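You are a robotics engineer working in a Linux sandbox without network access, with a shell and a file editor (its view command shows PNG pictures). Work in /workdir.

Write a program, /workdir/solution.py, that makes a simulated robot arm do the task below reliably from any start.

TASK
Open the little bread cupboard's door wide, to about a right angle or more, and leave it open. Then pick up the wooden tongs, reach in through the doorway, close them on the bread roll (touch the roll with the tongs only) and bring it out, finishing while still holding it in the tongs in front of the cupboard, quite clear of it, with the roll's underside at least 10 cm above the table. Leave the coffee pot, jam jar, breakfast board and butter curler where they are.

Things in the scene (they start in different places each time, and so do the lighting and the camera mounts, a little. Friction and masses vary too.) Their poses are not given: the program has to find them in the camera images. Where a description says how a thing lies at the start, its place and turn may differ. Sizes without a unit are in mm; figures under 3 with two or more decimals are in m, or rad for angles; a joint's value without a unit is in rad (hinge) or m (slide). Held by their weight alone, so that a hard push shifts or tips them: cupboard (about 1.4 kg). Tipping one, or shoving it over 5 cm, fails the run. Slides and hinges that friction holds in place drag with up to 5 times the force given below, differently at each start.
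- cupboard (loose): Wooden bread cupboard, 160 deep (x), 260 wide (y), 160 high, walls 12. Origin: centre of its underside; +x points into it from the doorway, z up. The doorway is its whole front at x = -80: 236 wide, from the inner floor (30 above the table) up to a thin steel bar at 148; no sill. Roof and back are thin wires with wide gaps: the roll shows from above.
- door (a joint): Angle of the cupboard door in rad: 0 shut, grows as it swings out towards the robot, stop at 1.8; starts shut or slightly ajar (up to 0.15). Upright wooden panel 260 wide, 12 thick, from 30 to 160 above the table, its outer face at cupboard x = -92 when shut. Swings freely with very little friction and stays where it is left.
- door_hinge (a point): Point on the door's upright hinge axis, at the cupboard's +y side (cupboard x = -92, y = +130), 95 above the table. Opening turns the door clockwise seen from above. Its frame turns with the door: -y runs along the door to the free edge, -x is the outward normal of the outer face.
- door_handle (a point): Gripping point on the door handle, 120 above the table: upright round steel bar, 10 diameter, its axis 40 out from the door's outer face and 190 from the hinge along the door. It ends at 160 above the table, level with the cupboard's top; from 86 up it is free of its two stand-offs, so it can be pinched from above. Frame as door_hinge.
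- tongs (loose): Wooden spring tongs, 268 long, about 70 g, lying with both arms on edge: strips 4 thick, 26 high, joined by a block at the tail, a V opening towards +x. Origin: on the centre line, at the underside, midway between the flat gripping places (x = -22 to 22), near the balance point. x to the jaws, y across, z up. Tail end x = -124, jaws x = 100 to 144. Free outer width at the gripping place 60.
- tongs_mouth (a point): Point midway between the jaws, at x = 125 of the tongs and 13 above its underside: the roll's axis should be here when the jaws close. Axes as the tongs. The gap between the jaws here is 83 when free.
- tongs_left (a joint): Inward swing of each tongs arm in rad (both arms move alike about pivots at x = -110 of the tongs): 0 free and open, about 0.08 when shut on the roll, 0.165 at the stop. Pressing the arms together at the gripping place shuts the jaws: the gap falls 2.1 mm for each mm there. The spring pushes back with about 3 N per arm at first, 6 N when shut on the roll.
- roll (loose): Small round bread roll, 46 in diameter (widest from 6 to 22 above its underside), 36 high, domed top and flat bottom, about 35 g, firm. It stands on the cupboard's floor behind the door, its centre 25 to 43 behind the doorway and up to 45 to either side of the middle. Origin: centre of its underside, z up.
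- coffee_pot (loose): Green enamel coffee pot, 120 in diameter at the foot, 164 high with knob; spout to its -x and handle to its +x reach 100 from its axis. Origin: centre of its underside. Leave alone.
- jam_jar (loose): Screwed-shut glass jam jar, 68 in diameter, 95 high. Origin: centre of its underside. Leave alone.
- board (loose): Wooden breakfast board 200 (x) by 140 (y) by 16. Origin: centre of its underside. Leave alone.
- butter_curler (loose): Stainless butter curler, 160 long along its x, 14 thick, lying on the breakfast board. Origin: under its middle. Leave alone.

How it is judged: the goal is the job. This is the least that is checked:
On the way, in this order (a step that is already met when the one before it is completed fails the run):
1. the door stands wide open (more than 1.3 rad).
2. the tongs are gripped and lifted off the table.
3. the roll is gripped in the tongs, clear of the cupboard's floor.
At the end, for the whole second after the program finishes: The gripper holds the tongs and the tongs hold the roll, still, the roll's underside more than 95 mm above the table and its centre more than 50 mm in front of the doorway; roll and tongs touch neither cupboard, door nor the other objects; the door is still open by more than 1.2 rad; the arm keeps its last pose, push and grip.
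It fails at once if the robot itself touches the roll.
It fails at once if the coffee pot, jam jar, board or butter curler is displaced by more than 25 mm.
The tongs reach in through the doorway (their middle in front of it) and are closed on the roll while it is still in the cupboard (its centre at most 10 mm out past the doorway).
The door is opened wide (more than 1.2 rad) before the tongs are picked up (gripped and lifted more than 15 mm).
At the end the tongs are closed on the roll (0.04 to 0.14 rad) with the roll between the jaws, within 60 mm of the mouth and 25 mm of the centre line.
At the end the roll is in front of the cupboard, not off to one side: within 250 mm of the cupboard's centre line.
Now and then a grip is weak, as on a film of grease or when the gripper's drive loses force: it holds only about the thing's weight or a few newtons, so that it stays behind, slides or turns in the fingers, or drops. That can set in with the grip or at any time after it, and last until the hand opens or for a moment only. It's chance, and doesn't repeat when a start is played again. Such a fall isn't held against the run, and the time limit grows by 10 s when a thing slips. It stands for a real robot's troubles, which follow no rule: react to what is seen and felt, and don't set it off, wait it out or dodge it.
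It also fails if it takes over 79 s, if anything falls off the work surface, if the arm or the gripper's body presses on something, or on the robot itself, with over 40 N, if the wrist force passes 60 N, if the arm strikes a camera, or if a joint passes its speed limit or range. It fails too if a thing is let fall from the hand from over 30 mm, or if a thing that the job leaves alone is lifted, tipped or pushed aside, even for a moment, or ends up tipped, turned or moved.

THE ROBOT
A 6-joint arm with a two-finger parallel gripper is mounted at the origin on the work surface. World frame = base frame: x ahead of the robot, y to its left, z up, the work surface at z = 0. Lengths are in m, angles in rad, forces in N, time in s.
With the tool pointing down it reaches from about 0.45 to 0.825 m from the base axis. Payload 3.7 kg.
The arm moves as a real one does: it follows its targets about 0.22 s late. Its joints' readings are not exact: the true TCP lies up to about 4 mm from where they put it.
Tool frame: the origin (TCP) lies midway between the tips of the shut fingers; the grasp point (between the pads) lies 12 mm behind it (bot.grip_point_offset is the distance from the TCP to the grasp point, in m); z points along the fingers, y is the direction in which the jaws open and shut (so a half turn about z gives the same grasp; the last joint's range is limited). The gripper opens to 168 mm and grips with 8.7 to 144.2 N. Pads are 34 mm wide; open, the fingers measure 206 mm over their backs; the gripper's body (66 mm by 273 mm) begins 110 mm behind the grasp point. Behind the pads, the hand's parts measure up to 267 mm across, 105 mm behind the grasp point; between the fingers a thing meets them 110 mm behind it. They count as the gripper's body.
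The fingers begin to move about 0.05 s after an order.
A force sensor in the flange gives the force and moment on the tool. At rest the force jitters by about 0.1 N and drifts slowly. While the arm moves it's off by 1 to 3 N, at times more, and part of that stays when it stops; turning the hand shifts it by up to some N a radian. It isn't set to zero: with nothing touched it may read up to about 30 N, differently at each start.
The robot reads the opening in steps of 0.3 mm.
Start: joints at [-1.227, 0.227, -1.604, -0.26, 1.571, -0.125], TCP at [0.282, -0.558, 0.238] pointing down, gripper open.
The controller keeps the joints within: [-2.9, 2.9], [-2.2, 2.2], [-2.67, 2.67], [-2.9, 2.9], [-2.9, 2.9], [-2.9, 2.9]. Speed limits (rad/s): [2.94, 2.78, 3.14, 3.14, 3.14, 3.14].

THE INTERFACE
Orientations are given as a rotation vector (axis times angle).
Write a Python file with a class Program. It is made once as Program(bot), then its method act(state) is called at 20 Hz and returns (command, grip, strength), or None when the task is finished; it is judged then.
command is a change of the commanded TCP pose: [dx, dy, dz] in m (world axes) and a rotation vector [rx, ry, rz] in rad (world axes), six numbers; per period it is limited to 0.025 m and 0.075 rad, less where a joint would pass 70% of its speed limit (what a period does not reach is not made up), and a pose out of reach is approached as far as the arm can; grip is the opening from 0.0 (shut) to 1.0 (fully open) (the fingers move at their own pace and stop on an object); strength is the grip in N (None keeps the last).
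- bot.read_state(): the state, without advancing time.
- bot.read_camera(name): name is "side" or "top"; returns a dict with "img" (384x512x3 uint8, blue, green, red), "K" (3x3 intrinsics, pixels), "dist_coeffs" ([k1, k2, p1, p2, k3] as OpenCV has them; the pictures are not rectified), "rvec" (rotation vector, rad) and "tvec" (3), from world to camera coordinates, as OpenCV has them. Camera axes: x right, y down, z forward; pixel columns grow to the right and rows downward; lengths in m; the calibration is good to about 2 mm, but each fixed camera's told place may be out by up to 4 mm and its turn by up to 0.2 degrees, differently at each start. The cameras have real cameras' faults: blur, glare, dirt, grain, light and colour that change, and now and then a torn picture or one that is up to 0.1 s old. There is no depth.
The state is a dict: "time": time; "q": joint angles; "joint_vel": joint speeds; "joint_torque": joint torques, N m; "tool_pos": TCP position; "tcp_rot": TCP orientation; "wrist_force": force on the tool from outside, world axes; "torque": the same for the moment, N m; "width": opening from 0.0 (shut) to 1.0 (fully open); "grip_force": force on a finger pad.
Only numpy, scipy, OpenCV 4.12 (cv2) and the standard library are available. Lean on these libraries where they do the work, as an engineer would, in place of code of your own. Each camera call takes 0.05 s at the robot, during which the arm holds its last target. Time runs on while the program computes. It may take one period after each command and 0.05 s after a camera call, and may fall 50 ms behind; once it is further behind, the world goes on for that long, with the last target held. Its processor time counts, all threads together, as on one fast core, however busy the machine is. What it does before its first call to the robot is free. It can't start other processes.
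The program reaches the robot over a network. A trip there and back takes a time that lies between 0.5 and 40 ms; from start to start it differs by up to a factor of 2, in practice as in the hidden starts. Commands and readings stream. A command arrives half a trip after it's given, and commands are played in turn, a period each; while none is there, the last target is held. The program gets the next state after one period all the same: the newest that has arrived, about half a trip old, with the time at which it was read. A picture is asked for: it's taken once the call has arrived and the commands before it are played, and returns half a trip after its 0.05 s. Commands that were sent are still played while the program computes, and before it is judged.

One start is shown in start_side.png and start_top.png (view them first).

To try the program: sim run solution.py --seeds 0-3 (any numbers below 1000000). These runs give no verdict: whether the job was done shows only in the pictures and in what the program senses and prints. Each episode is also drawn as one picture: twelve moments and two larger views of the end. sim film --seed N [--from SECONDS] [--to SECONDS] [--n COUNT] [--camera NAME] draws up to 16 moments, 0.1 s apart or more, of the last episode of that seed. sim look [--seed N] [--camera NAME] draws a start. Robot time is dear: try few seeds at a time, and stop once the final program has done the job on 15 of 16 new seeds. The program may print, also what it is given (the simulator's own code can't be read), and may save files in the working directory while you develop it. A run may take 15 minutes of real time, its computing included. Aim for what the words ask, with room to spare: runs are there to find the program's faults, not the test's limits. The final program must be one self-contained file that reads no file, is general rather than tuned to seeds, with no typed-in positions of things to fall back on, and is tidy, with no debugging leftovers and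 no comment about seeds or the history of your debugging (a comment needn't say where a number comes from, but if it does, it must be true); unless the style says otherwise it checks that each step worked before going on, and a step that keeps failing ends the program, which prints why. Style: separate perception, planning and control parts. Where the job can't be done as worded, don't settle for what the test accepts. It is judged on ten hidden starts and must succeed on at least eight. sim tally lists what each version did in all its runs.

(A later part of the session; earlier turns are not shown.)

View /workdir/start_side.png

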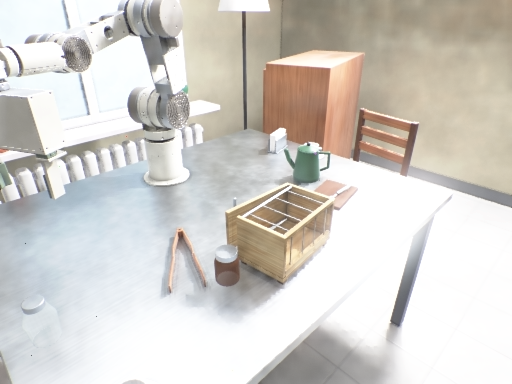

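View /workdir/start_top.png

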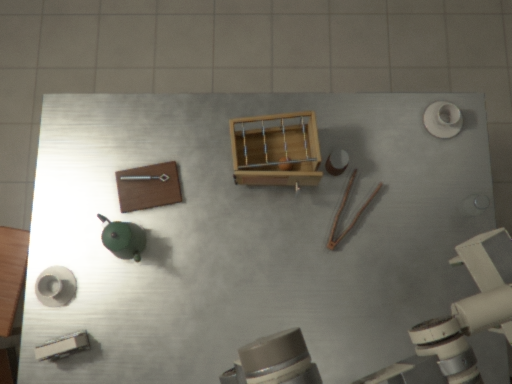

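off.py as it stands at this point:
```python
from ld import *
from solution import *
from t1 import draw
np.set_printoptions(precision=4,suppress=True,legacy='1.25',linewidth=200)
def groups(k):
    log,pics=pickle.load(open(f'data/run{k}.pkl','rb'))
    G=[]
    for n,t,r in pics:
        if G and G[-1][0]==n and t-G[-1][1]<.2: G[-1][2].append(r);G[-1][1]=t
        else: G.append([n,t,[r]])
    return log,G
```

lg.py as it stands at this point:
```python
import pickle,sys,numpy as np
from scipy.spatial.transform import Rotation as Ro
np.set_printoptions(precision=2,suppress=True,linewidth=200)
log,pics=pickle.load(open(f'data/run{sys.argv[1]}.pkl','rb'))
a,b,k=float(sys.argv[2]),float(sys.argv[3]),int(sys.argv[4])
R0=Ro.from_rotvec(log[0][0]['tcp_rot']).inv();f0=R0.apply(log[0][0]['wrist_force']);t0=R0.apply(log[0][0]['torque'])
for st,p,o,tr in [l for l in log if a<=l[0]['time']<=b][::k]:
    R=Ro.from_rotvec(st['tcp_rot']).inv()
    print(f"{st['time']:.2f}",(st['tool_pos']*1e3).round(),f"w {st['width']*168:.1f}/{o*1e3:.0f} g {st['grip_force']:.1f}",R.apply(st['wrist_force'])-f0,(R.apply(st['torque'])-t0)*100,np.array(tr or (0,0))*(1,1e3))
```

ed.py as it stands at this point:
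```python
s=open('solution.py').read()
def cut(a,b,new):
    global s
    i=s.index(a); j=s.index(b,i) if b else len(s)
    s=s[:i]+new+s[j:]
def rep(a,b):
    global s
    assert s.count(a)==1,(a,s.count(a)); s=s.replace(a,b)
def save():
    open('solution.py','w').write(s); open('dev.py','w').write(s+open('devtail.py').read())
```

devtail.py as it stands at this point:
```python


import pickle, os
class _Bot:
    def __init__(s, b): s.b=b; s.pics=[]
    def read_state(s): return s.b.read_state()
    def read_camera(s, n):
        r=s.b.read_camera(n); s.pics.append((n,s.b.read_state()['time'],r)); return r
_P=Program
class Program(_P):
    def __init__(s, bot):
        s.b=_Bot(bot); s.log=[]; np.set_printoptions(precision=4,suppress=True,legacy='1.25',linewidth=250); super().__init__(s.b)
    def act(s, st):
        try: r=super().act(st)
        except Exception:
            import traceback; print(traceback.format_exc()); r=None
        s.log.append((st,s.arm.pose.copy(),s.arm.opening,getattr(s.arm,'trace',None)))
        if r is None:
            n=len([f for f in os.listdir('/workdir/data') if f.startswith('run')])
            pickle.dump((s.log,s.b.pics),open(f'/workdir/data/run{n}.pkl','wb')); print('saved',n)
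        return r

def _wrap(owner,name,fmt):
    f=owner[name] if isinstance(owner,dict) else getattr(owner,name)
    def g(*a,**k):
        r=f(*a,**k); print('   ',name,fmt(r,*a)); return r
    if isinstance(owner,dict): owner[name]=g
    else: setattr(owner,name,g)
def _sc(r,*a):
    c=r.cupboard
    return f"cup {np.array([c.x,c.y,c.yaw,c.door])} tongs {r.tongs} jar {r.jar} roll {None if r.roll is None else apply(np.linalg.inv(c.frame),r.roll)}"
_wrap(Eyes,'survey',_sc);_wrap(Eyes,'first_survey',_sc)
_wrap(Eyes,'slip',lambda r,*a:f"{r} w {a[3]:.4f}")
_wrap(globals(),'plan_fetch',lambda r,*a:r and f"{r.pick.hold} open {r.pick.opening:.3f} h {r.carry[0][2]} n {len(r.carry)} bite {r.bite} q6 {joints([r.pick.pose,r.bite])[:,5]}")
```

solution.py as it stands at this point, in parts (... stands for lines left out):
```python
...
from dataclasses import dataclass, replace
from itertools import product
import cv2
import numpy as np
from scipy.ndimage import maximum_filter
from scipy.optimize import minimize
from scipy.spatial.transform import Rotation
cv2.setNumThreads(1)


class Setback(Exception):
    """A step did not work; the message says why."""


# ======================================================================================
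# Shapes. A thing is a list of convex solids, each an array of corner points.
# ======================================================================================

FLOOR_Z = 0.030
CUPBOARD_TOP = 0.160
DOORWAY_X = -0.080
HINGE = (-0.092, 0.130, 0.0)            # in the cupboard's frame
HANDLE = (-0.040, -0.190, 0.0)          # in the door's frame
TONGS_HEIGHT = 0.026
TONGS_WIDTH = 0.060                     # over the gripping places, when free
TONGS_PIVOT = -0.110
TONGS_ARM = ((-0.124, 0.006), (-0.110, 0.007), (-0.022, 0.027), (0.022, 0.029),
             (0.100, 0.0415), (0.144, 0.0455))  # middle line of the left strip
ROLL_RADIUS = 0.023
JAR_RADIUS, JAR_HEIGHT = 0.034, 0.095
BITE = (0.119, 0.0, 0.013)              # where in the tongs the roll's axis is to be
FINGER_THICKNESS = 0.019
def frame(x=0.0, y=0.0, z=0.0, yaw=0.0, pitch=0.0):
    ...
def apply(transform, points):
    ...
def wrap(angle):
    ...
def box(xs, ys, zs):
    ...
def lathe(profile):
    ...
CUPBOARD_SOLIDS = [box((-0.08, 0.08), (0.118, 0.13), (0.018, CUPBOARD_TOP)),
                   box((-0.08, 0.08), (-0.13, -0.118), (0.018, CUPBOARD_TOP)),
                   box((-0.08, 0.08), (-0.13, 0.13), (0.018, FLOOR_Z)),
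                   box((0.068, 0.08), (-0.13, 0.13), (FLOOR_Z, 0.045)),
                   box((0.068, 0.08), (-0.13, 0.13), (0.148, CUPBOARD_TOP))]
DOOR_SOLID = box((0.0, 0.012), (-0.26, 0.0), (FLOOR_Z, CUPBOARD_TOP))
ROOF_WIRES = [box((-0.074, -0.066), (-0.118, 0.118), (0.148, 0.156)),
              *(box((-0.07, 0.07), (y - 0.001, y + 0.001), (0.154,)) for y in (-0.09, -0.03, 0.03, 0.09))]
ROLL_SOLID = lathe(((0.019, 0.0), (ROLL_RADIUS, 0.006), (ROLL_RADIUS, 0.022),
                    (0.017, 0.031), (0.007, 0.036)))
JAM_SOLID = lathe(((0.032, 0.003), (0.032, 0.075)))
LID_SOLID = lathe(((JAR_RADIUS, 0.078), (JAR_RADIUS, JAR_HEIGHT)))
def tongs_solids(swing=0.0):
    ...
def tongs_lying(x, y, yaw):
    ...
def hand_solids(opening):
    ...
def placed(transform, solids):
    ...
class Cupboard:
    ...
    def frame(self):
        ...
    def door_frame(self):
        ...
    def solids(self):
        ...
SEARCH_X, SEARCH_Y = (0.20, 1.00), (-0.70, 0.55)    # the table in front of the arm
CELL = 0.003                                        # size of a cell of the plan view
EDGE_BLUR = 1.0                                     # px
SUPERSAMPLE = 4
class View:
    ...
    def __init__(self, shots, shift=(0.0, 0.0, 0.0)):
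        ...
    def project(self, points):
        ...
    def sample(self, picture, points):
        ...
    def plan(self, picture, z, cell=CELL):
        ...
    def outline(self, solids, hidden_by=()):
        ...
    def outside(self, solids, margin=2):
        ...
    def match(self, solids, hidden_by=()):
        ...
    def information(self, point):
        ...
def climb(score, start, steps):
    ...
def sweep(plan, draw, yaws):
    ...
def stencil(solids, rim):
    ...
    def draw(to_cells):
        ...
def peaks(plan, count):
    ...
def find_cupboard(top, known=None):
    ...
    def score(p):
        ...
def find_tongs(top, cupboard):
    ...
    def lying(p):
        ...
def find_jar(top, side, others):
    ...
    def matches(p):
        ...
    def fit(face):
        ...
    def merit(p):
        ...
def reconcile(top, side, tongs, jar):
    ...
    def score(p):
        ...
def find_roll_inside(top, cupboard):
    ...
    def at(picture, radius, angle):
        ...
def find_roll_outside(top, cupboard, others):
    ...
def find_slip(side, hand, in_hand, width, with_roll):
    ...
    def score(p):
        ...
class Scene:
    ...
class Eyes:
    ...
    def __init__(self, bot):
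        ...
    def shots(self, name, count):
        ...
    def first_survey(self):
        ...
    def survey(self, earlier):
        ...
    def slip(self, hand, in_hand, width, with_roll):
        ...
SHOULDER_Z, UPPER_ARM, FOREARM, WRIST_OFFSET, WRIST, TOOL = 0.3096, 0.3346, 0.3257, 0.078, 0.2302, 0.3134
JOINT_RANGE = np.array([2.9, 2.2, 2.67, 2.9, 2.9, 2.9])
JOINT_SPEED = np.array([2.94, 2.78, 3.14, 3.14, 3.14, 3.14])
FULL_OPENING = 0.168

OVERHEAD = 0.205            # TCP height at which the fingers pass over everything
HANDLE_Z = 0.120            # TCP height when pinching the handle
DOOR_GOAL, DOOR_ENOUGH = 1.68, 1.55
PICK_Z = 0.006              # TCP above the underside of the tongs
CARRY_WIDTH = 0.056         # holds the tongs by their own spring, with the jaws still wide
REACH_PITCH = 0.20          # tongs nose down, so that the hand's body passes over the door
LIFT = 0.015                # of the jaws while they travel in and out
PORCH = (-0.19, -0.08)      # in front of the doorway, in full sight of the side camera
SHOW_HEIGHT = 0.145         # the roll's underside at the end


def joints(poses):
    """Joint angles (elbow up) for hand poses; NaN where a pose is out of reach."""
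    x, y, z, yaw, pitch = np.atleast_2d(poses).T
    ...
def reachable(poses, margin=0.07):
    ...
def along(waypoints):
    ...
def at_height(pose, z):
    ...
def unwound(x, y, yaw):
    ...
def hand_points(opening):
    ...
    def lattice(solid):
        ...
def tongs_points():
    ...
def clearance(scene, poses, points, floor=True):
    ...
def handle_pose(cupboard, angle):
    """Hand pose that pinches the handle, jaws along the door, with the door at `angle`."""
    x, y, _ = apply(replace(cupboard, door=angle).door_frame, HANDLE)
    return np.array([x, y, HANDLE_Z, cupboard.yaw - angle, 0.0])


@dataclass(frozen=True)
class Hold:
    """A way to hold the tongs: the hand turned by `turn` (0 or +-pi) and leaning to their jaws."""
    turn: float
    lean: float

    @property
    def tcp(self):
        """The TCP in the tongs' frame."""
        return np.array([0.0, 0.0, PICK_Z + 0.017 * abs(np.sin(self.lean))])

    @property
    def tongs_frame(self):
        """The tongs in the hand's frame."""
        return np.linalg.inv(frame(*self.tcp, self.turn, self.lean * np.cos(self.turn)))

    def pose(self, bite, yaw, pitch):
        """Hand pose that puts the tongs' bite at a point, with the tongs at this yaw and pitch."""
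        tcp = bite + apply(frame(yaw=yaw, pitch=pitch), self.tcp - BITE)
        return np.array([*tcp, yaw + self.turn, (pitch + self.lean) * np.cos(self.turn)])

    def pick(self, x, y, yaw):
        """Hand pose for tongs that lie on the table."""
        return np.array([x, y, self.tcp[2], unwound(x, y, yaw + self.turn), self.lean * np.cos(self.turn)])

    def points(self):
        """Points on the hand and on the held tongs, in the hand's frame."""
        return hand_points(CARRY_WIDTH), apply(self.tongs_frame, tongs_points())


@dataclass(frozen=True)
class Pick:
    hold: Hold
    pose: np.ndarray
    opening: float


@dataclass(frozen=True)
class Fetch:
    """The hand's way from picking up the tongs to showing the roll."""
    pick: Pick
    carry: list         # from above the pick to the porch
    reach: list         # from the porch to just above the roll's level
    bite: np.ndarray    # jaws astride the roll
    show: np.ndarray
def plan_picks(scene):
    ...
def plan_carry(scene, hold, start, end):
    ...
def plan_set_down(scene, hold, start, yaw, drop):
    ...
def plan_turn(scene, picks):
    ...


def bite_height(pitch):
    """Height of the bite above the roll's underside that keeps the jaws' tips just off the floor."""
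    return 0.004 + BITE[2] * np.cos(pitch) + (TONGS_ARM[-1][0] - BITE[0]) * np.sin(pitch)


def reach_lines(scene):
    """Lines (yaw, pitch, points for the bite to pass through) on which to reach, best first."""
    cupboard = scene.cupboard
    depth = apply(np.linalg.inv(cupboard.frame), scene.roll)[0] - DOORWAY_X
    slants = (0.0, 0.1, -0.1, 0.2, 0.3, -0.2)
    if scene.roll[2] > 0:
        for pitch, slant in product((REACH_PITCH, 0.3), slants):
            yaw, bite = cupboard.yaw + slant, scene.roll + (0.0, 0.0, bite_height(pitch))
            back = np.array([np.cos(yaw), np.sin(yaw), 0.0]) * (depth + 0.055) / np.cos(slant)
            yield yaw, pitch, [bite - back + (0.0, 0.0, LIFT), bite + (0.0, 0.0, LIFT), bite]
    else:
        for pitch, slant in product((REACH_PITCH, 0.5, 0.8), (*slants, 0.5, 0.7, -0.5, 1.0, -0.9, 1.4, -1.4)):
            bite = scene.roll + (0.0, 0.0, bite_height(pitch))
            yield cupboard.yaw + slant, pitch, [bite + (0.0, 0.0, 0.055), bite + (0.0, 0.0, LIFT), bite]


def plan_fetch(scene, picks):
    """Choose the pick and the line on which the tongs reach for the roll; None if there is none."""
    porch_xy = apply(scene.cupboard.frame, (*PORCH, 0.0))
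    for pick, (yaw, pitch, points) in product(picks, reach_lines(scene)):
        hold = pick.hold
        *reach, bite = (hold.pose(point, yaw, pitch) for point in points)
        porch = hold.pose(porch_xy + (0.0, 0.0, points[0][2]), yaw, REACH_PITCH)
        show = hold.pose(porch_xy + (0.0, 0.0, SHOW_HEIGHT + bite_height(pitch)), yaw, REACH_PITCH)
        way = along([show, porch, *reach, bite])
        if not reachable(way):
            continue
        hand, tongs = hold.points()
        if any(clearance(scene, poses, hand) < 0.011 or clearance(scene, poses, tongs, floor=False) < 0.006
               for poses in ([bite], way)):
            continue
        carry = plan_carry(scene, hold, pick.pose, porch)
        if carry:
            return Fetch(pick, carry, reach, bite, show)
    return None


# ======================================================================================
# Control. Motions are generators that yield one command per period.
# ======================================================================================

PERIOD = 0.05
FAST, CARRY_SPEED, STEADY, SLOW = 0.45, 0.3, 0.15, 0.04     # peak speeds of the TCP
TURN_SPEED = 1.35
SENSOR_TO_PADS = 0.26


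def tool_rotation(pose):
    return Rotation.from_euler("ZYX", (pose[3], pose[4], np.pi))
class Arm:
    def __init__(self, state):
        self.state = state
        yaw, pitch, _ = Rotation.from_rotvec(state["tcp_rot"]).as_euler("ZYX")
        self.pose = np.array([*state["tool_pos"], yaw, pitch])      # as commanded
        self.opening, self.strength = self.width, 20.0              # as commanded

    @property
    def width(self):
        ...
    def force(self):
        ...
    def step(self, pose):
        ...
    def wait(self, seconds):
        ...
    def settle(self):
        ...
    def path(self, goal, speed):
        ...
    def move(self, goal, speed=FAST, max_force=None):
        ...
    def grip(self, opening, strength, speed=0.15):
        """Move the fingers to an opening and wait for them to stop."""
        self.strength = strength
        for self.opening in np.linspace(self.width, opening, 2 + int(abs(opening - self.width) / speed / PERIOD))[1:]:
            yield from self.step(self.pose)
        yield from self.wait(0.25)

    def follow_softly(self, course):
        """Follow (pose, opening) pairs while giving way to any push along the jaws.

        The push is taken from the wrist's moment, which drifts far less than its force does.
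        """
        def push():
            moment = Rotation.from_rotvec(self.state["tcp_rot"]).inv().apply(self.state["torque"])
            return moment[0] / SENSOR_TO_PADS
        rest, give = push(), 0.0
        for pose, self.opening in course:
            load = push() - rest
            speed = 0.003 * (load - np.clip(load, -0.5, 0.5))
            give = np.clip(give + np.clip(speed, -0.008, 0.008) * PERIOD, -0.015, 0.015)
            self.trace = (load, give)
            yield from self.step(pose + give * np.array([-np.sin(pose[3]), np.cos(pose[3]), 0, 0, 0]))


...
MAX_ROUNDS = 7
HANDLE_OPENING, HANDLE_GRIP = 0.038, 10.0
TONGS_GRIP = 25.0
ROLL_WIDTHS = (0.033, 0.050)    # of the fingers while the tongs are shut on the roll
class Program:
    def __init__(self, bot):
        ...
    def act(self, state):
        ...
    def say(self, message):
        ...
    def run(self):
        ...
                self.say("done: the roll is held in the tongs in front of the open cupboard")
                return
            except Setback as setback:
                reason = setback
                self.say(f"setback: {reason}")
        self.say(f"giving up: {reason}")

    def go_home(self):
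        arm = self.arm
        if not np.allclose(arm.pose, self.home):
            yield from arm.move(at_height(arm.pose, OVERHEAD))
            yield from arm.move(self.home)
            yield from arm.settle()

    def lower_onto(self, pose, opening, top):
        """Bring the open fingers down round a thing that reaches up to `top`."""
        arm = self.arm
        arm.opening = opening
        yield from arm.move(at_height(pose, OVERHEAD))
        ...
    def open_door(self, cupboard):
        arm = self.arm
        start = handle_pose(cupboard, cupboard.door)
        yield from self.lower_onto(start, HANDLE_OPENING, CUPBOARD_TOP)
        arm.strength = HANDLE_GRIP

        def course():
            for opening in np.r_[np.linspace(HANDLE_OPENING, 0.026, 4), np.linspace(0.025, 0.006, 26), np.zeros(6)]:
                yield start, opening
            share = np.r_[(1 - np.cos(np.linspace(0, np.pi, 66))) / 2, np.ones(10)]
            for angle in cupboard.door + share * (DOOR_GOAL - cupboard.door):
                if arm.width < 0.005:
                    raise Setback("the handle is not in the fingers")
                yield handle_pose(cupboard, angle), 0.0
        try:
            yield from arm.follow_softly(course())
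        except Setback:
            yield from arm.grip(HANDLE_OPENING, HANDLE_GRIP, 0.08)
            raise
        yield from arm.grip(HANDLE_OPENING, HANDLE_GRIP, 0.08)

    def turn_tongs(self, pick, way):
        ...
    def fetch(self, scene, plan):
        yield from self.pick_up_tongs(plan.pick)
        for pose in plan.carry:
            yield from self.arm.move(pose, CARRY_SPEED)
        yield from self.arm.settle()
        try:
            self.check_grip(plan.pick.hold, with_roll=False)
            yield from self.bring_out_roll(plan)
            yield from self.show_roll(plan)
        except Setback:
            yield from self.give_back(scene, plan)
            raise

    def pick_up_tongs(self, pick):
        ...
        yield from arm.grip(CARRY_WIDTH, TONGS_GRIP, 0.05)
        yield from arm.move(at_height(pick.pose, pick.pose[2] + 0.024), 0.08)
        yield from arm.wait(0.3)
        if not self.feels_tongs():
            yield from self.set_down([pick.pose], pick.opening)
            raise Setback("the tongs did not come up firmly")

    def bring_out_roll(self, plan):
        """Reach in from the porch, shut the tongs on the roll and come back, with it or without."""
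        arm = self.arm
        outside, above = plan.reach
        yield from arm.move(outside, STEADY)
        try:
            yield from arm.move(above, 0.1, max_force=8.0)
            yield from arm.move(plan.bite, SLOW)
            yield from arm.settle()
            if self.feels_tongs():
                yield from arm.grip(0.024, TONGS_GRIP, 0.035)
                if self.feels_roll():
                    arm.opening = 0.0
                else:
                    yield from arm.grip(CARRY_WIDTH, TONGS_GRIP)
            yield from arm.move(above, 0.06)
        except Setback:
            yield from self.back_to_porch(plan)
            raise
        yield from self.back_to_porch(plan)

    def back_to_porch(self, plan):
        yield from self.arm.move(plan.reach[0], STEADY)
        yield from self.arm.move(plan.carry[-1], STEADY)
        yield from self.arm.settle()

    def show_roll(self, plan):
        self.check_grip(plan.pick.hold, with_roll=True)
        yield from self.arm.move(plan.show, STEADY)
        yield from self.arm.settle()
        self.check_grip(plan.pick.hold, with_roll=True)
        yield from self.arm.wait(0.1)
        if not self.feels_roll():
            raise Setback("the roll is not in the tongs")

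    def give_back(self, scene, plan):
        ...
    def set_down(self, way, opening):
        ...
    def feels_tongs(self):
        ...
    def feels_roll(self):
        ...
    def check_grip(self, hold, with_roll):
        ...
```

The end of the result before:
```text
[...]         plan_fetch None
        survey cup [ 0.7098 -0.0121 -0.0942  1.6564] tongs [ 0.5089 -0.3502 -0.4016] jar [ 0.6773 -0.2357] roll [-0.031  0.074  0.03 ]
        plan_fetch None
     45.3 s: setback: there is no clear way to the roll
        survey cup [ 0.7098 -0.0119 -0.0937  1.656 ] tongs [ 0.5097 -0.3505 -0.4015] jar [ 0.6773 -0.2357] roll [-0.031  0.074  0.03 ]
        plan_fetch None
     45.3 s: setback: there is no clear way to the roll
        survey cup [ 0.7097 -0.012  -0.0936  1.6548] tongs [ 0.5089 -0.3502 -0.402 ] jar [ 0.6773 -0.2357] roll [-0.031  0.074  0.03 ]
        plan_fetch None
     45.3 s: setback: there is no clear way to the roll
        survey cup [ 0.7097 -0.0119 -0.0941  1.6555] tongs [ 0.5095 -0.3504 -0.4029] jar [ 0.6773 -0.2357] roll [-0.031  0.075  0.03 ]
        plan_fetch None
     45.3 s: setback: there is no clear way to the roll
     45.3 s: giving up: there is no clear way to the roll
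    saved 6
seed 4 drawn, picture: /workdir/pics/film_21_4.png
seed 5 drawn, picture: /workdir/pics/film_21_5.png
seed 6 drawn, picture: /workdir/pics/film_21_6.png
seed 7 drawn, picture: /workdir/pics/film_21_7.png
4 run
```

```bash
cd /workdir; sim film --seed 6 --from 20 --to 32 --n 12; python3 - <<'E'
from off import *
for k in range(1,7):
    log,G=groups(k)
    L=[l for l in log if l[3] is not None and l[0]['time']<13.5]
    print(k,' '.join(f"{l[0]['width']*168:.0f}|{l[3][0]:.1f}|{l[3][1]*1e3:.1f}" for l in L[6:40:2]+L[40:112:6]))
log,G=groups(6)
v=View([g for g in G if g[0]=='top'][1][2]); c=find_cupboard(v); r=find_roll_inside(v,c)
x,y=v.project([c.x,c.y,.08])[0].astype(int); w=np.s_[y-40:y+45,x-55:x+55]
cv2.imwrite('m.png',np.hstack([draw(v,[],w,4),draw(v,[apply(frame(*r),ROLL_SOLID)]+c.solids(),w,4)]))
E
```

View /workdir/m.png

View /workdir/pics/film_21_6.png

```text
picture: /workdir/pics/part_0_6.png
1 26|0.0|0.0 24|0.0|0.0 22|0.0|0.0 21|0.0|0.0 19|-0.0|0.0 18|-0.0|0.0 16|0.1|0.0 15|0.0|0.0 13|0.0|0.0 12|2.2|0.4 10|2.4|1.0 10|-0.3|1.0 10|-1.6|0.7 10|-2.5|0.2 10|-2.5|-0.4 10|-2.6|-1.0 10|-1.0|-1.3 10|1.1|-1.2 10|0.1|0.6 10|-3.3|-1.4 10|-1.9|-2.3 10|-2.5|-4.2 10|-2.1|-5.8 10|1.8|-6.7 10|-1.8|-6.9 10|2.1|-6.6 10|-1.8|-7.2 10|1.7|-6.1 10|-0.8|-6.3
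2 26|0.0|0.0 24|-0.0|0.0 22|0.0|0.0 21|-0.0|0.0 19|-0.0|0.0 18|-0.0|0.0 16|0.0|0.0 15|-0.0|0.0 13|-0.0|0.0 12|-0.0|0.0 10|2.5|0.7 10|-0.0|0.7 10|-0.8|0.6 10|-1.6|0.3 10|-1.7|-0.0 10|-1.7|-0.4 10|-1.8|-0.8 10|-0.6|-0.9 10|3.2|0.3 10|-2.5|0.5 10|0.2|-0.9 10|-2.7|-1.2 10|2.0|-2.0 10|-1.7|-2.0 10|2.6|-1.0 10|-1.4|-1.8 10|0.1|-0.8 10|-0.9|-1.7 10|0.9|-1.3
3 26|0.0|0.0 24|0.1|0.0 22|0.0|0.0 21|0.1|0.0 19|0.1|0.0 18|0.1|0.0 16|0.0|0.0 15|-2.3|-0.4 13|-2.3|-0.9 12|-2.8|-1.6 10|-3.3|-2.3 10|-0.1|-2.4 10|2.7|-2.0 10|2.9|-1.2 10|2.6|-0.6 10|2.9|0.1 10|2.6|0.8 10|0.0|0.9 10|-2.9|-1.2 10|2.8|-0.8 10|2.1|0.2 10|0.1|1.0 10|1.3|1.2 10|-0.5|1.9 10|2.2|1.9 10|-1.4|2.2 10|-1.5|3.4 10|3.1|3.5 10|-1.7|3.4
4 26|0.1|0.0 24|0.1|0.0 22|0.1|0.0 21|0.1|0.0 19|0.1|0.0 18|0.1|0.0 16|0.2|0.0 15|1.6|0.2 13|2.7|0.8 12|2.8|1.5 10|2.9|2.2 10|-0.8|2.2 10|-2.8|1.6 10|-3.0|0.8 10|-3.0|0.1 10|-0.8|-0.4 10|1.1|-0.3 10|2.3|0.2 10|1.5|2.3 10|-3.4|0.8 10|1.7|0.9 10|-1.6|0.1 10|-0.5|-0.2 10|0.6|-0.2 10|1.5|1.2 10|2.2|2.6 10|2.8|4.5 10|3.2|6.7 10|2.9|9.1
5 26|0.1|0.0 24|-0.0|0.0 22|0.1|0.0 21|0.0|0.0 19|0.0|0.0 18|2.3|0.4 16|2.5|1.0 15|2.6|1.6 13|2.3|2.2 12|2.2|2.7 10|2.4|3.2 10|-0.3|3.2 10|-2.0|2.9 10|-3.2|2.2 10|-3.4|1.4 10|-3.2|0.6 10|-1.6|0.1 10|1.5|0.3 10|3.1|2.6 10|-3.1|2.3 10|1.4|1.6 10|-2.7|1.4 10|1.7|1.0 10|-2.3|-0.0 10|1.5|0.5 10|-0.5|-0.7 10|-2.4|-0.2 10|2.1|-0.6 10|-2.5|-0.7
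6 26|-0.0|0.0 24|0.0|0.0 22|-0.0|0.0 21|-0.1|0.0 19|-0.0|0.0 18|-0.0|0.0 16|-0.0|0.0 15|-0.1|0.0 13|2.2|0.5 12|2.4|1.0 10|2.6|1.7 10|-0.7|1.6 10|-2.4|1.2 10|-3.4|0.4 10|-3.3|-0.4 10|-2.5|-1.1 10|-0.3|-1.3 10|2.8|-0.8 10|2.2|1.4 10|-2.6|0.6 10|2.0|0.7 10|-2.6|0.4 10|2.5|0.3 10|-1.4|0.0 10|3.0|1.3 10|-0.7|1.2 10|0.6|1.2 10|-0.9|1.1 10|2.6|1.3
```

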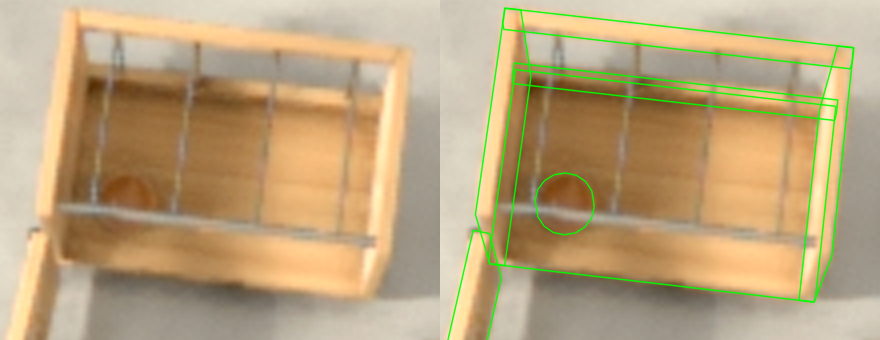

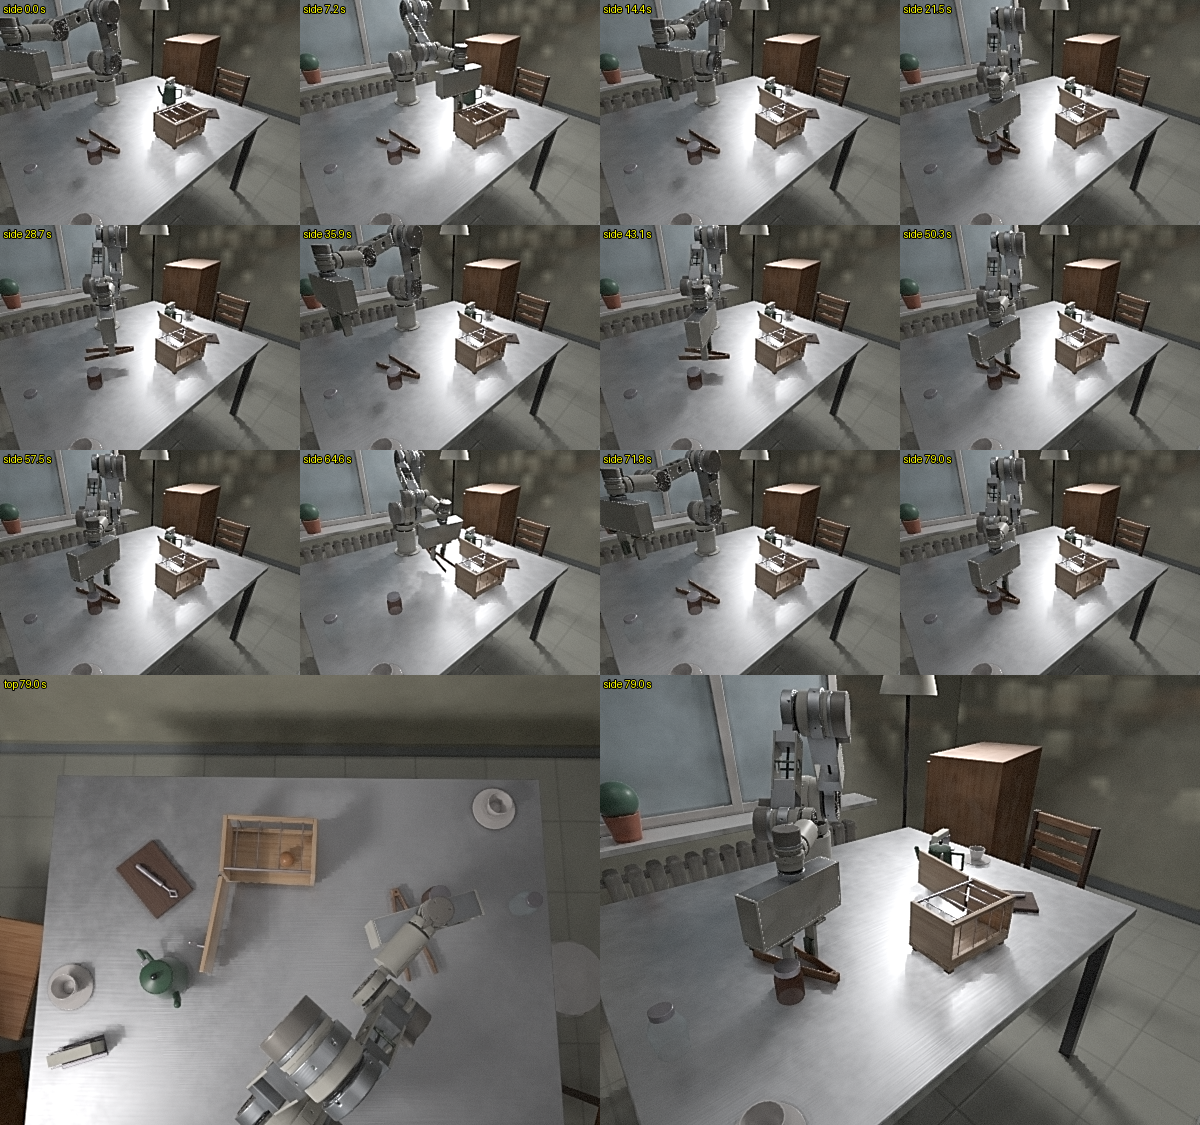

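```bash
cd /workdir; python3 lg.py 4 7.5 12.5 4; python3 - <<'E'
from off import *
log,G=groups(4);out=[]
for g in [g for g in G if g[0]=='top']:
    v=View(g[2]); c=find_cupboard(v);w=np.s_[95:290,170:320]
    out+=[draw(v,[],w,3),draw(v,c.solids(),w,3)]
cv2.imwrite('m.png',np.hstack(out))
E
```

View /workdir/m.png

```text
7.52 [571. -19. 120.] w 9.7/0 g 10.0 [-9.54 11.72 -5.17] [-67.08 -66.02 -58.62] [ 0.28 -0.36]
7.72 [571. -19. 120.] w 9.7/0 g 10.0 [-8.3   9.49 -3.9 ] [ -5.34 -27.33 -59.09] [2.66 0.52]
7.92 [568. -18. 120.] w 9.7/0 g 10.0 [-7.2   8.71 -4.6 ] [ 15.25 -25.59 -60.69] [3.45 2.1 ]
8.12 [561. -15. 120.] w 9.7/0 g 10.0 [-7.75 14.03 -5.08] [-129.7   -49.67  -54.15] [-2.13  1.96]
8.32 [550.  -8. 121.] w 9.7/0 g 10.0 [-6.11 13.3  -5.71] [-134.81  -40.    -48.08] [-2.32  0.51]
8.52 [535.   1. 120.] w 9.7/0 g 10.0 [-4.86  8.93 -3.01] [-33.05 -11.7  -41.  ] [1.59 0.77]
8.72 [519.  15. 121.] w 9.7/0 g 10.0 [-2.99 10.9  -4.31] [-119.8   -25.18  -35.55] [-1.75  0.7 ]
8.92 [502.  33. 120.] w 9.7/0 g 10.0 [-2.66  9.13 -3.85] [-110.94  -15.96  -27.55] [-1.4  -0.03]
9.12 [486.  55. 121.] w 9.7/0 g 10.0 [-2.05  6.49 -3.94] [-77.67  -8.16 -17.02] [-0.13 -0.16]
9.32 [473.  80. 121.] w 9.7/0 g 10.0 [-0.02  4.7  -3.19] [-75.37   0.85  -7.25] [-0.04 -0.16]
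9.52 [464. 107. 121.] w 9.7/0 g 10.0 [ 1.17  2.34 -2.14] [-54.87   3.28   1.65] [ 0.75 -0.12]
9.72 [458. 134. 121.] w 9.7/0 g 10.0 [ 0.99 -1.79 -1.75] [-24.17   6.61   5.96] [1.93 1.05]
9.92 [458. 160. 120.] w 9.7/0 g 10.0 [ 0.55 -3.3  -2.08] [-18.72   4.53  13.9 ] [2.14 1.81]
10.12 [460. 183. 120.] w 9.7/0 g 10.0 [ 0.31 -5.37 -2.2 ] [-10.48  -2.87  14.86] [2.46 2.87]
10.32 [464. 202. 120.] w 9.7/0 g 10.0 [-0.06 -6.32 -2.14] [-1.63 -6.45 19.15] [2.8  4.16]
10.52 [469. 216. 120.] w 9.7/0 g 10.0 [-0.78 -6.73 -2.22] [ -1.4  -12.47  16.78] [2.81 5.59]
10.72 [474. 225. 120.] w 9.7/0 g 10.0 [-0.38 -8.85 -2.29] [  6.62 -11.72  21.96] [3.12 7.13]
10.92 [477. 229. 120.] w 9.7/0 g 10.0 [-0.82 -8.56 -2.71] [  6.43 -15.93  18.02] [3.11 8.71]
11.12 [480. 230. 121.] w 9.7/0 g 10.0 [-1.35 -8.62 -2.47] [ -9.32 -29.85  20.13] [ 2.5  10.02]
11.32 [481. 230. 121.] w 9.7/17 g 10.0 [-1.89 -8.41 -2.28] [-14.94 -38.24  20.83] [ 2.33 10.58]
11.52 [482. 230. 120.] w 21.8/31 g 0.0 [ -0.68 -11.31   0.27] [69.53 -3.74 23.17] [ 2.33 10.58]
11.72 [482. 229. 121.] w 35.9/38 g 0.0 [ -0.67 -11.12  -0.18] [68.3  -6.56 23.82] [ 2.33 10.58]
11.92 [482. 230. 121.] w 37.9/38 g 0.0 [ -0.36 -11.04   0.18] [68.26 -6.28 23.61] [ 2.33 10.58]
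12.12 [482. 229. 120.] w 37.9/38 g 0.0 [ -0.64 -12.07   0.73] [72.63 -4.47 26.5 ] [ 2.33 10.58]
12.32 [480. 229. 138.] w 37.9/38 g 0.0 [ -0.96 -10.55   3.13] [66.29 -2.09 24.23] [ 2.33 10.58]
```

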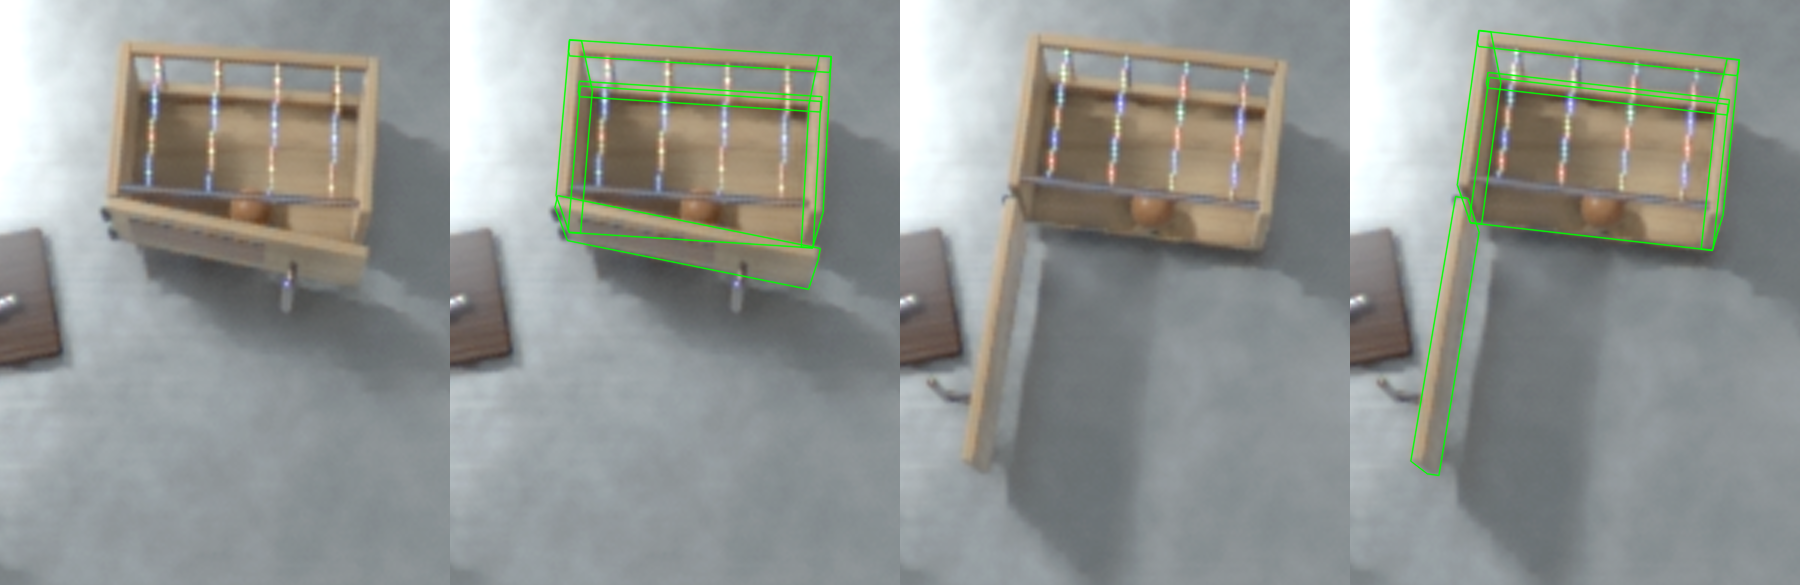

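```bash
cd /workdir; python3 - <<'E'
from off import *
for k in range(0,7):
    log,G=groups(k)
    S=[]
    for i,(st,p,o,tr) in enumerate(log):
        if i==0 or (np.abs(st['joint_vel']).max()<.03 and st['grip_force']==0 and st['width']*168>30 and abs(p[4])<.01 and st['time']<21):
            S.append((round(p[3],2),*st['torque'][:2]))
    S=np.array(S);Y=list(dict.fromkeys(S[:,0]));Y=[y for y in Y if (S[:,0]==y).sum()>1]
    M=np.array([complex(*S[S[:,0]==y,1:].mean(0)) for y in Y]);A=np.c_[np.ones(len(Y)),np.exp(1j*np.array(Y))]
    c=np.linalg.solve(A[:2],M[:2]);print(k,Y,np.abs(c),'pred err',(A@c-M).round(3)[2:])
E
```

```text
0 [-1.1, 0.02, -1.64, -1.47] [0.0507 0.022 ] pred err [ 0.002+0.01j  -0.002-0.004j]
1 [-1.1, -0.16, -1.83] [0.0335 0.2303] pred err [-0.011+0.009j]
2 [-1.1, -0.28, -1.86] [0.1444 0.3418] pred err [0.019-0.021j]
3 [-1.1, 0.13, -1.52, -2.13] [0.0138 0.0487] pred err [0.012+0.005j 0.018-0.007j]
4 [-1.1, -1.09, -1.08, -0.22, -1.76, 0.7] [0.4143 0.833 ] pred err [-0.002-0.032j  0.236-0.758j  0.301+0.522j  0.982-1.085j]
5 [-1.1, -1.09, -1.08, -0.19, -1.83, 1.32] [1.5146 1.1683] pred err [ 0.02 -0.012j  0.601+0.954j -0.92 -0.163j -0.467+2.367j]
6 [-1.1, -1.09, -1.08, -0.19, -1.77, 1.59] [0.5989 0.5612] pred err [-0.006-0.02j  -0.37 -0.447j  0.445+0.047j  0.232-1.261j]
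```

```bash
cd /workdir; python3 - <<'E'
from ed import *
rep('DOOR_GOAL, DOOR_ENOUGH = 1.68, 1.55','DOOR_GOAL, DOOR_ENOUGH = 1.66, 1.52')
rep('''LIFT = 0.015                # of the jaws while they travel in and out
''','''JAW_ROOM = 0.014            # between the roll and each jaw at that width
ENTRY_LIFT, EXIT_LIFT = 0.030, 0.015    # of the jaws while they travel in and out
''')
rep('''    reach: list         # from the porch to just above the roll's level
    bite: np.ndarray    # jaws astride the roll
''','''    enter: list         # from the porch to above the roll
    bite: np.ndarray    # jaws astride the roll
    leave: list         # from there back to the porch
''')
cut('def reach_lines','# ======================================================================================\n# Control','''def reach_lines(scene):
    """Lines on which to reach, best first: (yaw, pitch, bite point, step from it back into the open)."""
    cupboard = scene.cupboard
    x, y, _ = apply(np.linalg.inv(cupboard.frame), scene.roll)
    slants = (0.0, 0.1, -0.1, 0.2, 0.3, -0.2)
    if scene.roll[2] == 0:
        for pitch, slant in product((REACH_PITCH, 0.5, 0.8), (*slants, 0.5, 0.7, -0.5, 1.0, -0.9, 1.4, -1.4)):
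            yield cupboard.yaw + slant, pitch, scene.roll + (0.0, 0.0, bite_height(pitch)), np.array([0.0, 0.0, 0.035])
        return
    for pitch, slant in product((REACH_PITCH, 0.3), slants):
        # Next to a wall the jaw on that side goes midway between the wall and the roll.
        tongs = apply(frame(x, y, yaw=slant), tongs_points() - BITE)
        to_wall = 0.118 - (np.sign(y) * tongs[tongs[:, 0] > DOORWAY_X, 1]).max()
        aside = -np.sign(y) * np.clip((JAW_ROOM - to_wall) / 2, 0.0, JAW_ROOM - 0.003)
        back = x - DOORWAY_X + 0.055
        yield (cupboard.yaw + slant, pitch, apply(cupboard.frame, (x, y + aside, FLOOR_Z + bite_height(pitch))),
               cupboard.frame[:3, :3] @ (-back, 2 * aside - back * np.tan(slant), 0.0))


def plan_fetch(scene, picks):
    """Choose the pick and the line on which the tongs reach for the roll; None if there is none."""
    up = np.array([0.0, 0.0, 1.0])
    porch_xy = apply(scene.cupboard.frame, (*PORCH, 0.0))
    for pick, (yaw, pitch, point, back) in product(picks, reach_lines(scene)):
        hold = pick.hold
        bite = hold.pose(point, yaw, pitch)
        porch = hold.pose(porch_xy + up * (point[2] + back[2] + ENTRY_LIFT), yaw, REACH_PITCH)
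        show = hold.pose(porch_xy + up * (SHOW_HEIGHT + bite_height(pitch)), yaw, REACH_PITCH)
        enter = [hold.pose(point + step + up * ENTRY_LIFT, yaw, pitch) for step in (back, 0.0)]
        leave = [hold.pose(point + step + up * EXIT_LIFT, yaw, pitch) for step in (0.0, back)] + [porch]
        way = along([porch, *enter, bite, *leave, show])
        if not reachable(way):
            continue
        hand, tongs = hold.points()
        if any(clearance(scene, poses, hand) < 0.011 or clearance(scene, poses, tongs, floor=False) < 0.002
               for poses in ([bite], way)):
            continue
        carry = plan_carry(scene, hold, pick.pose, porch)
        if carry:
            return Fetch(pick, carry, enter, bite, leave, show)
    return None


''')
rep('''        self.opening, self.strength = self.width, 20.0              # as commanded
''','''        self.opening, self.strength = self.width, 20.0              # as commanded
        self.idle_readings = []                                     # (heading, moment), nothing touched
''')
cut('    def follow_softly','# ======================================================================================\n# The task','''    def heading_and_moment(self):
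        """The hand's x axis and the level part of the wrist's moment, each as x + iy."""
        heading = Rotation.from_rotvec(self.state["tcp_rot"]).apply((1.0, 0.0, 0.0))
        return complex(*heading[:2]), complex(*self.state["torque"][:2])

    def tare(self):
        """Note what the wrist reads with the hand upright, at rest and touching nothing."""
        for _ in range(4):
            self.idle_readings.append(self.heading_and_moment())
            yield from self.step(self.pose)

    def follow_softly(self, course):
        """Follow (pose, opening) pairs while giving way to any push along the jaws.

        The push is taken from the wrist's moment, which is far less noisy than its force. Part
        of the sensor's offset stays put and part turns with the hand; the tares tell them apart.
        """
        headings, moments = np.transpose(self.idle_readings)
        fixed, turning = np.linalg.lstsq(np.c_[np.ones(len(headings)), headings], moments, rcond=0.02)[0]
        give = 0.0
        for pose, self.opening in course:
            heading, moment = self.heading_and_moment()
            push = ((moment - fixed) / heading - turning).real / SENSOR_TO_PADS
            give = np.clip(give + 0.0016 * np.clip(push - np.clip(push, -0.7, 0.7), -3, 3) * PERIOD, -0.015, 0.015)
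            self.trace = (push, give)
            yield from self.step(pose + give * np.array([-np.sin(pose[3]), np.cos(pose[3]), 0, 0, 0]))


''')
rep('''        yield from self.lower_onto(start, HANDLE_OPENING, CUPBOARD_TOP)
''','''        yield from arm.tare()
        yield from self.lower_onto(start, HANDLE_OPENING, CUPBOARD_TOP)
        yield from arm.tare()
''')
cut('    def bring_out_roll','    def show_roll','''    def bring_out_roll(self, plan):
        """Reach in from the porch, shut the tongs on the roll and come back, with it or without."""
        arm = self.arm
        outside, above = plan.enter
        yield from arm.move(outside, STEADY)
        try:
            yield from arm.move(above, 0.1, max_force=8.0)
            yield from arm.move(plan.bite, SLOW, max_force=8.0)
        except Setback:
            yield from self.travel([outside, plan.leave[-1]], STEADY)
            raise
        yield from arm.settle()
        if self.feels_tongs():
            yield from arm.grip(0.024, TONGS_GRIP, 0.035)
            if self.feels_roll():
                arm.opening = 0.0
            else:
                yield from arm.grip(CARRY_WIDTH, TONGS_GRIP)
        yield from self.travel(plan.leave, STEADY)

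''')
rep('''        for pose in plan.carry:
            yield from self.arm.move(pose, CARRY_SPEED)
        yield from self.arm.settle()
''','''        yield from self.travel(plan.carry, CARRY_SPEED)
''')
rep('''        yield from self.arm.move(plan.show, STEADY)
        yield from self.arm.settle()
''','''        yield from self.travel([plan.show], STEADY)
''')
rep('''    def go_home(self):
        arm = self.arm
        if not np.allclose(arm.pose, self.home):
            yield from arm.move(at_height(arm.pose, OVERHEAD))
            yield from arm.move(self.home)
            yield from arm.settle()
''','''    def travel(self, way, speed):
        for pose in way:
            yield from self.arm.move(pose, speed)
        yield from self.arm.settle()

    def go_home(self):
        if not np.allclose(self.arm.pose, self.home):
            yield from self.travel([at_height(self.arm.pose, OVERHEAD), self.home], FAST)
''')
t=open('devtail.py').read().replace("if r is None:\n            n=","if r is None or (st['time']>77 and not hasattr(s,'sv')):\n            s.sv=1\n            n=")
open('devtail.py','w').write(t)
save()
E
python3 - <<'E'
from off import *
sc=Scene(Cupboard(0.7099,-0.0118,-0.0927,1.6),np.array([0.5399,-0.3185,1.5936]),np.array([0.6773,-0.2357]),None)
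for rx in (-.058,-.03,0,.01):
  res=[]
  for ry in (-.088,-.08,-.06,0,.06,.07,.08,.088):
    s=replace(sc,roll=apply(sc.cupboard.frame,[rx,ry,.03]));p=plan_fetch(s,plan_picks(s))
    res.append(p and (p.pick.hold.lean,round(p.bite[3]+.0927,1),round(p.bite[4],2)))
  print(rx,res)
for rx in (-.105,-.13,-.19,-.26):
  res=[]
  for ry in (-.14,-.08,0,.04,.08):
    s=replace(sc,roll=apply(sc.cupboard.frame,[rx,ry,0]));p=plan_fetch(s,plan_picks(s))
    res.append(p and (p.pick.hold.lean,round(p.bite[3]+.0927,1),round(p.bite[4],2)))
  print(rx,res)
E
sim run dev.py --seeds 6-7
```

```text
-0.058 [None, (0.0, 0.0, 0.2), (0.0, 0.0, 0.2), (0.0, 0.0, 0.2), (0.0, 0.0, 0.2), (0.0, 0.1, 0.2), (0.0, 0.1, 0.2), None]
-0.03 [None, (0.0, 0.0, 0.2), (0.0, 0.0, 0.2), (0.0, 0.0, 0.2), (0.0, 0.0, 0.2), (0.0, 0.1, 0.2), (-0.15, 0.1, 0.05), None]
0 [None, (-0.15, 0.0, 0.05), (-0.15, 0.0, 0.05), (-0.15, 0.0, 0.05), (-0.15, 0.0, 0.05), (-0.15, 0.1, 0.05), (-0.15, 0.1, 0.05), None]
0.01 [None, None, None, None, None, None, None, None]
-0.105 [(0.0, 0.0, 0.2), (0.0, -0.1, 0.2), (0.0, 0.5, 0.2), (-0.15, 0.0, 0.35), None]
-0.13 [(0.0, 0.0, 0.2), (0.0, 0.0, 0.2), (0.0, 0.5, 0.2), (0.0, 0.7, 0.2), (-0.15, 1.4, 0.35)]
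-0.19 [(0.0, 0.0, 0.2), (0.0, 0.0, 0.2), (0.0, 0.5, 0.2), (0.0, 0.7, 0.2), (-0.15, 1.4, 0.35)]
-0.26 [(0.0, 0.0, 0.2), (0.0, 0.0, 0.2), (0.0, 0.3, 0.2), (0.0, 0.5, 0.2), (0.0, 1.4, 0.2)]
seed 6: stopped at 79.00 s: out of time (79.0 s, 3.35 s of it while the program computed)
  peaks (forces smoothed over 0.04 s; joint_speed as a share of its limit): {'wrist_N': 6.8, 'joint_speed': 0.54}
  printed:
        first_survey cup [ 0.6899  0.0782 -0.0402  0.0134] tongs [ 0.4773 -0.3189 -2.8567] jar [ 0.5641 -0.4001] roll None
        survey cup [ 0.689   0.0777 -0.0336  1.6913] tongs [ 0.4772 -0.3189 -2.8553] jar [ 0.5641 -0.4001] roll [-0.009 -0.047  0.03 ]
        plan_fetch Hold(turn=0.0, lean=0.0) open 0.088 h 0.06 n 3 bite [ 0.5605  0.035   0.0685 -0.0336  0.2   ] q6 [ 2.1298 -0.0382]
        slip [ 0.0083  0.0037 -0.1101] w 0.0561
     31.7 s: setback: the tongs have slipped in the fingers
        survey cup [ 0.689   0.0779 -0.0343  1.6872] tongs [ 0.4777 -0.3201 -2.8555] jar [ 0.5641 -0.4001] roll [-0.01  -0.047  0.03 ]
        plan_fetch Hold(turn=0.0, lean=0.0) open 0.088 h 0.06 n 3 bite [ 0.5594  0.0353  0.0685 -0.0343  0.2   ] q6 [ 2.1291 -0.0372]
        slip [ 0.0109  0.0032 -0.1154] w 0.0561
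     50.8 s: setback: the tongs have slipped in the fingers
        survey cup [ 0.689   0.0779 -0.0334  1.6903] tongs [ 0.4774 -0.3212 -2.8498] jar [ 0.5641 -0.4001] roll [-0.01  -0.047  0.03 ]
        plan_fetch Hold(turn=0.0, lean=0.0) open 0.088 h 0.06 n 3 bite [ 0.5595  0.0352  0.0685 -0.0334  0.2   ] q6 [ 2.1216 -0.0382]
        slip [ 0.0097  0.0047 -0.1086] w 0.0561
     69.7 s: setback: the tongs have slipped in the fingers
        survey cup [ 0.6891  0.078  -0.0331  1.6884] tongs [ 0.4781 -0.322  -2.8482] jar [ 0.5641 -0.4001] roll [-0.01  -0.047  0.03 ]
        plan_fetch Hold(turn=0.0, lean=0.0) open 0.088 h 0.06 n 3 bite [ 0.5596  0.0353  0.0685 -0.0331  0.2   ] q6 [ 2.1197 -0.0383]
    saved 8
seed 7: ran (39.08 s, 1.45 s of it while the program computed)
  peaks (forces smoothed over 0.04 s; joint_speed as a share of its limit): {'wrist_N': 6.15, 'joint_speed': 0.53}
  printed:
        first_survey cup [ 0.7109 -0.0107 -0.0878  0.0985] tongs [ 0.5399 -0.3183  1.5929] jar [ 0.6773 -0.2357] roll None
        survey cup [ 0.7097 -0.0113 -0.0899  1.6388] tongs [ 0.5399 -0.3184  1.5936] jar [ 0.6773 -0.2357] roll [-0.03   0.073  0.03 ]
        plan_fetch Hold(turn=0.0, lean=0.0) open 0.088 h 0.06 n 4 bite [0.5677 0.0558 0.0685 0.0101 0.2   ] q6 [-2.2512 -0.0435]
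        slip [-0.0082 -0.0051  0.0273] w 0.0561
        slip [-0.0053 -0.0036  0.0333] w 0.0420
        slip [-0.0066 -0.0072  0.0111] w 0.0420
     37.8 s: done: the roll is held in the tongs in front of the open cupboard
    saved 7
seed 6 drawn, picture: /workdir/pics/film_23_6.png
seed 7 drawn, picture: /workdir/pics/film_23_7.png
2 run
```

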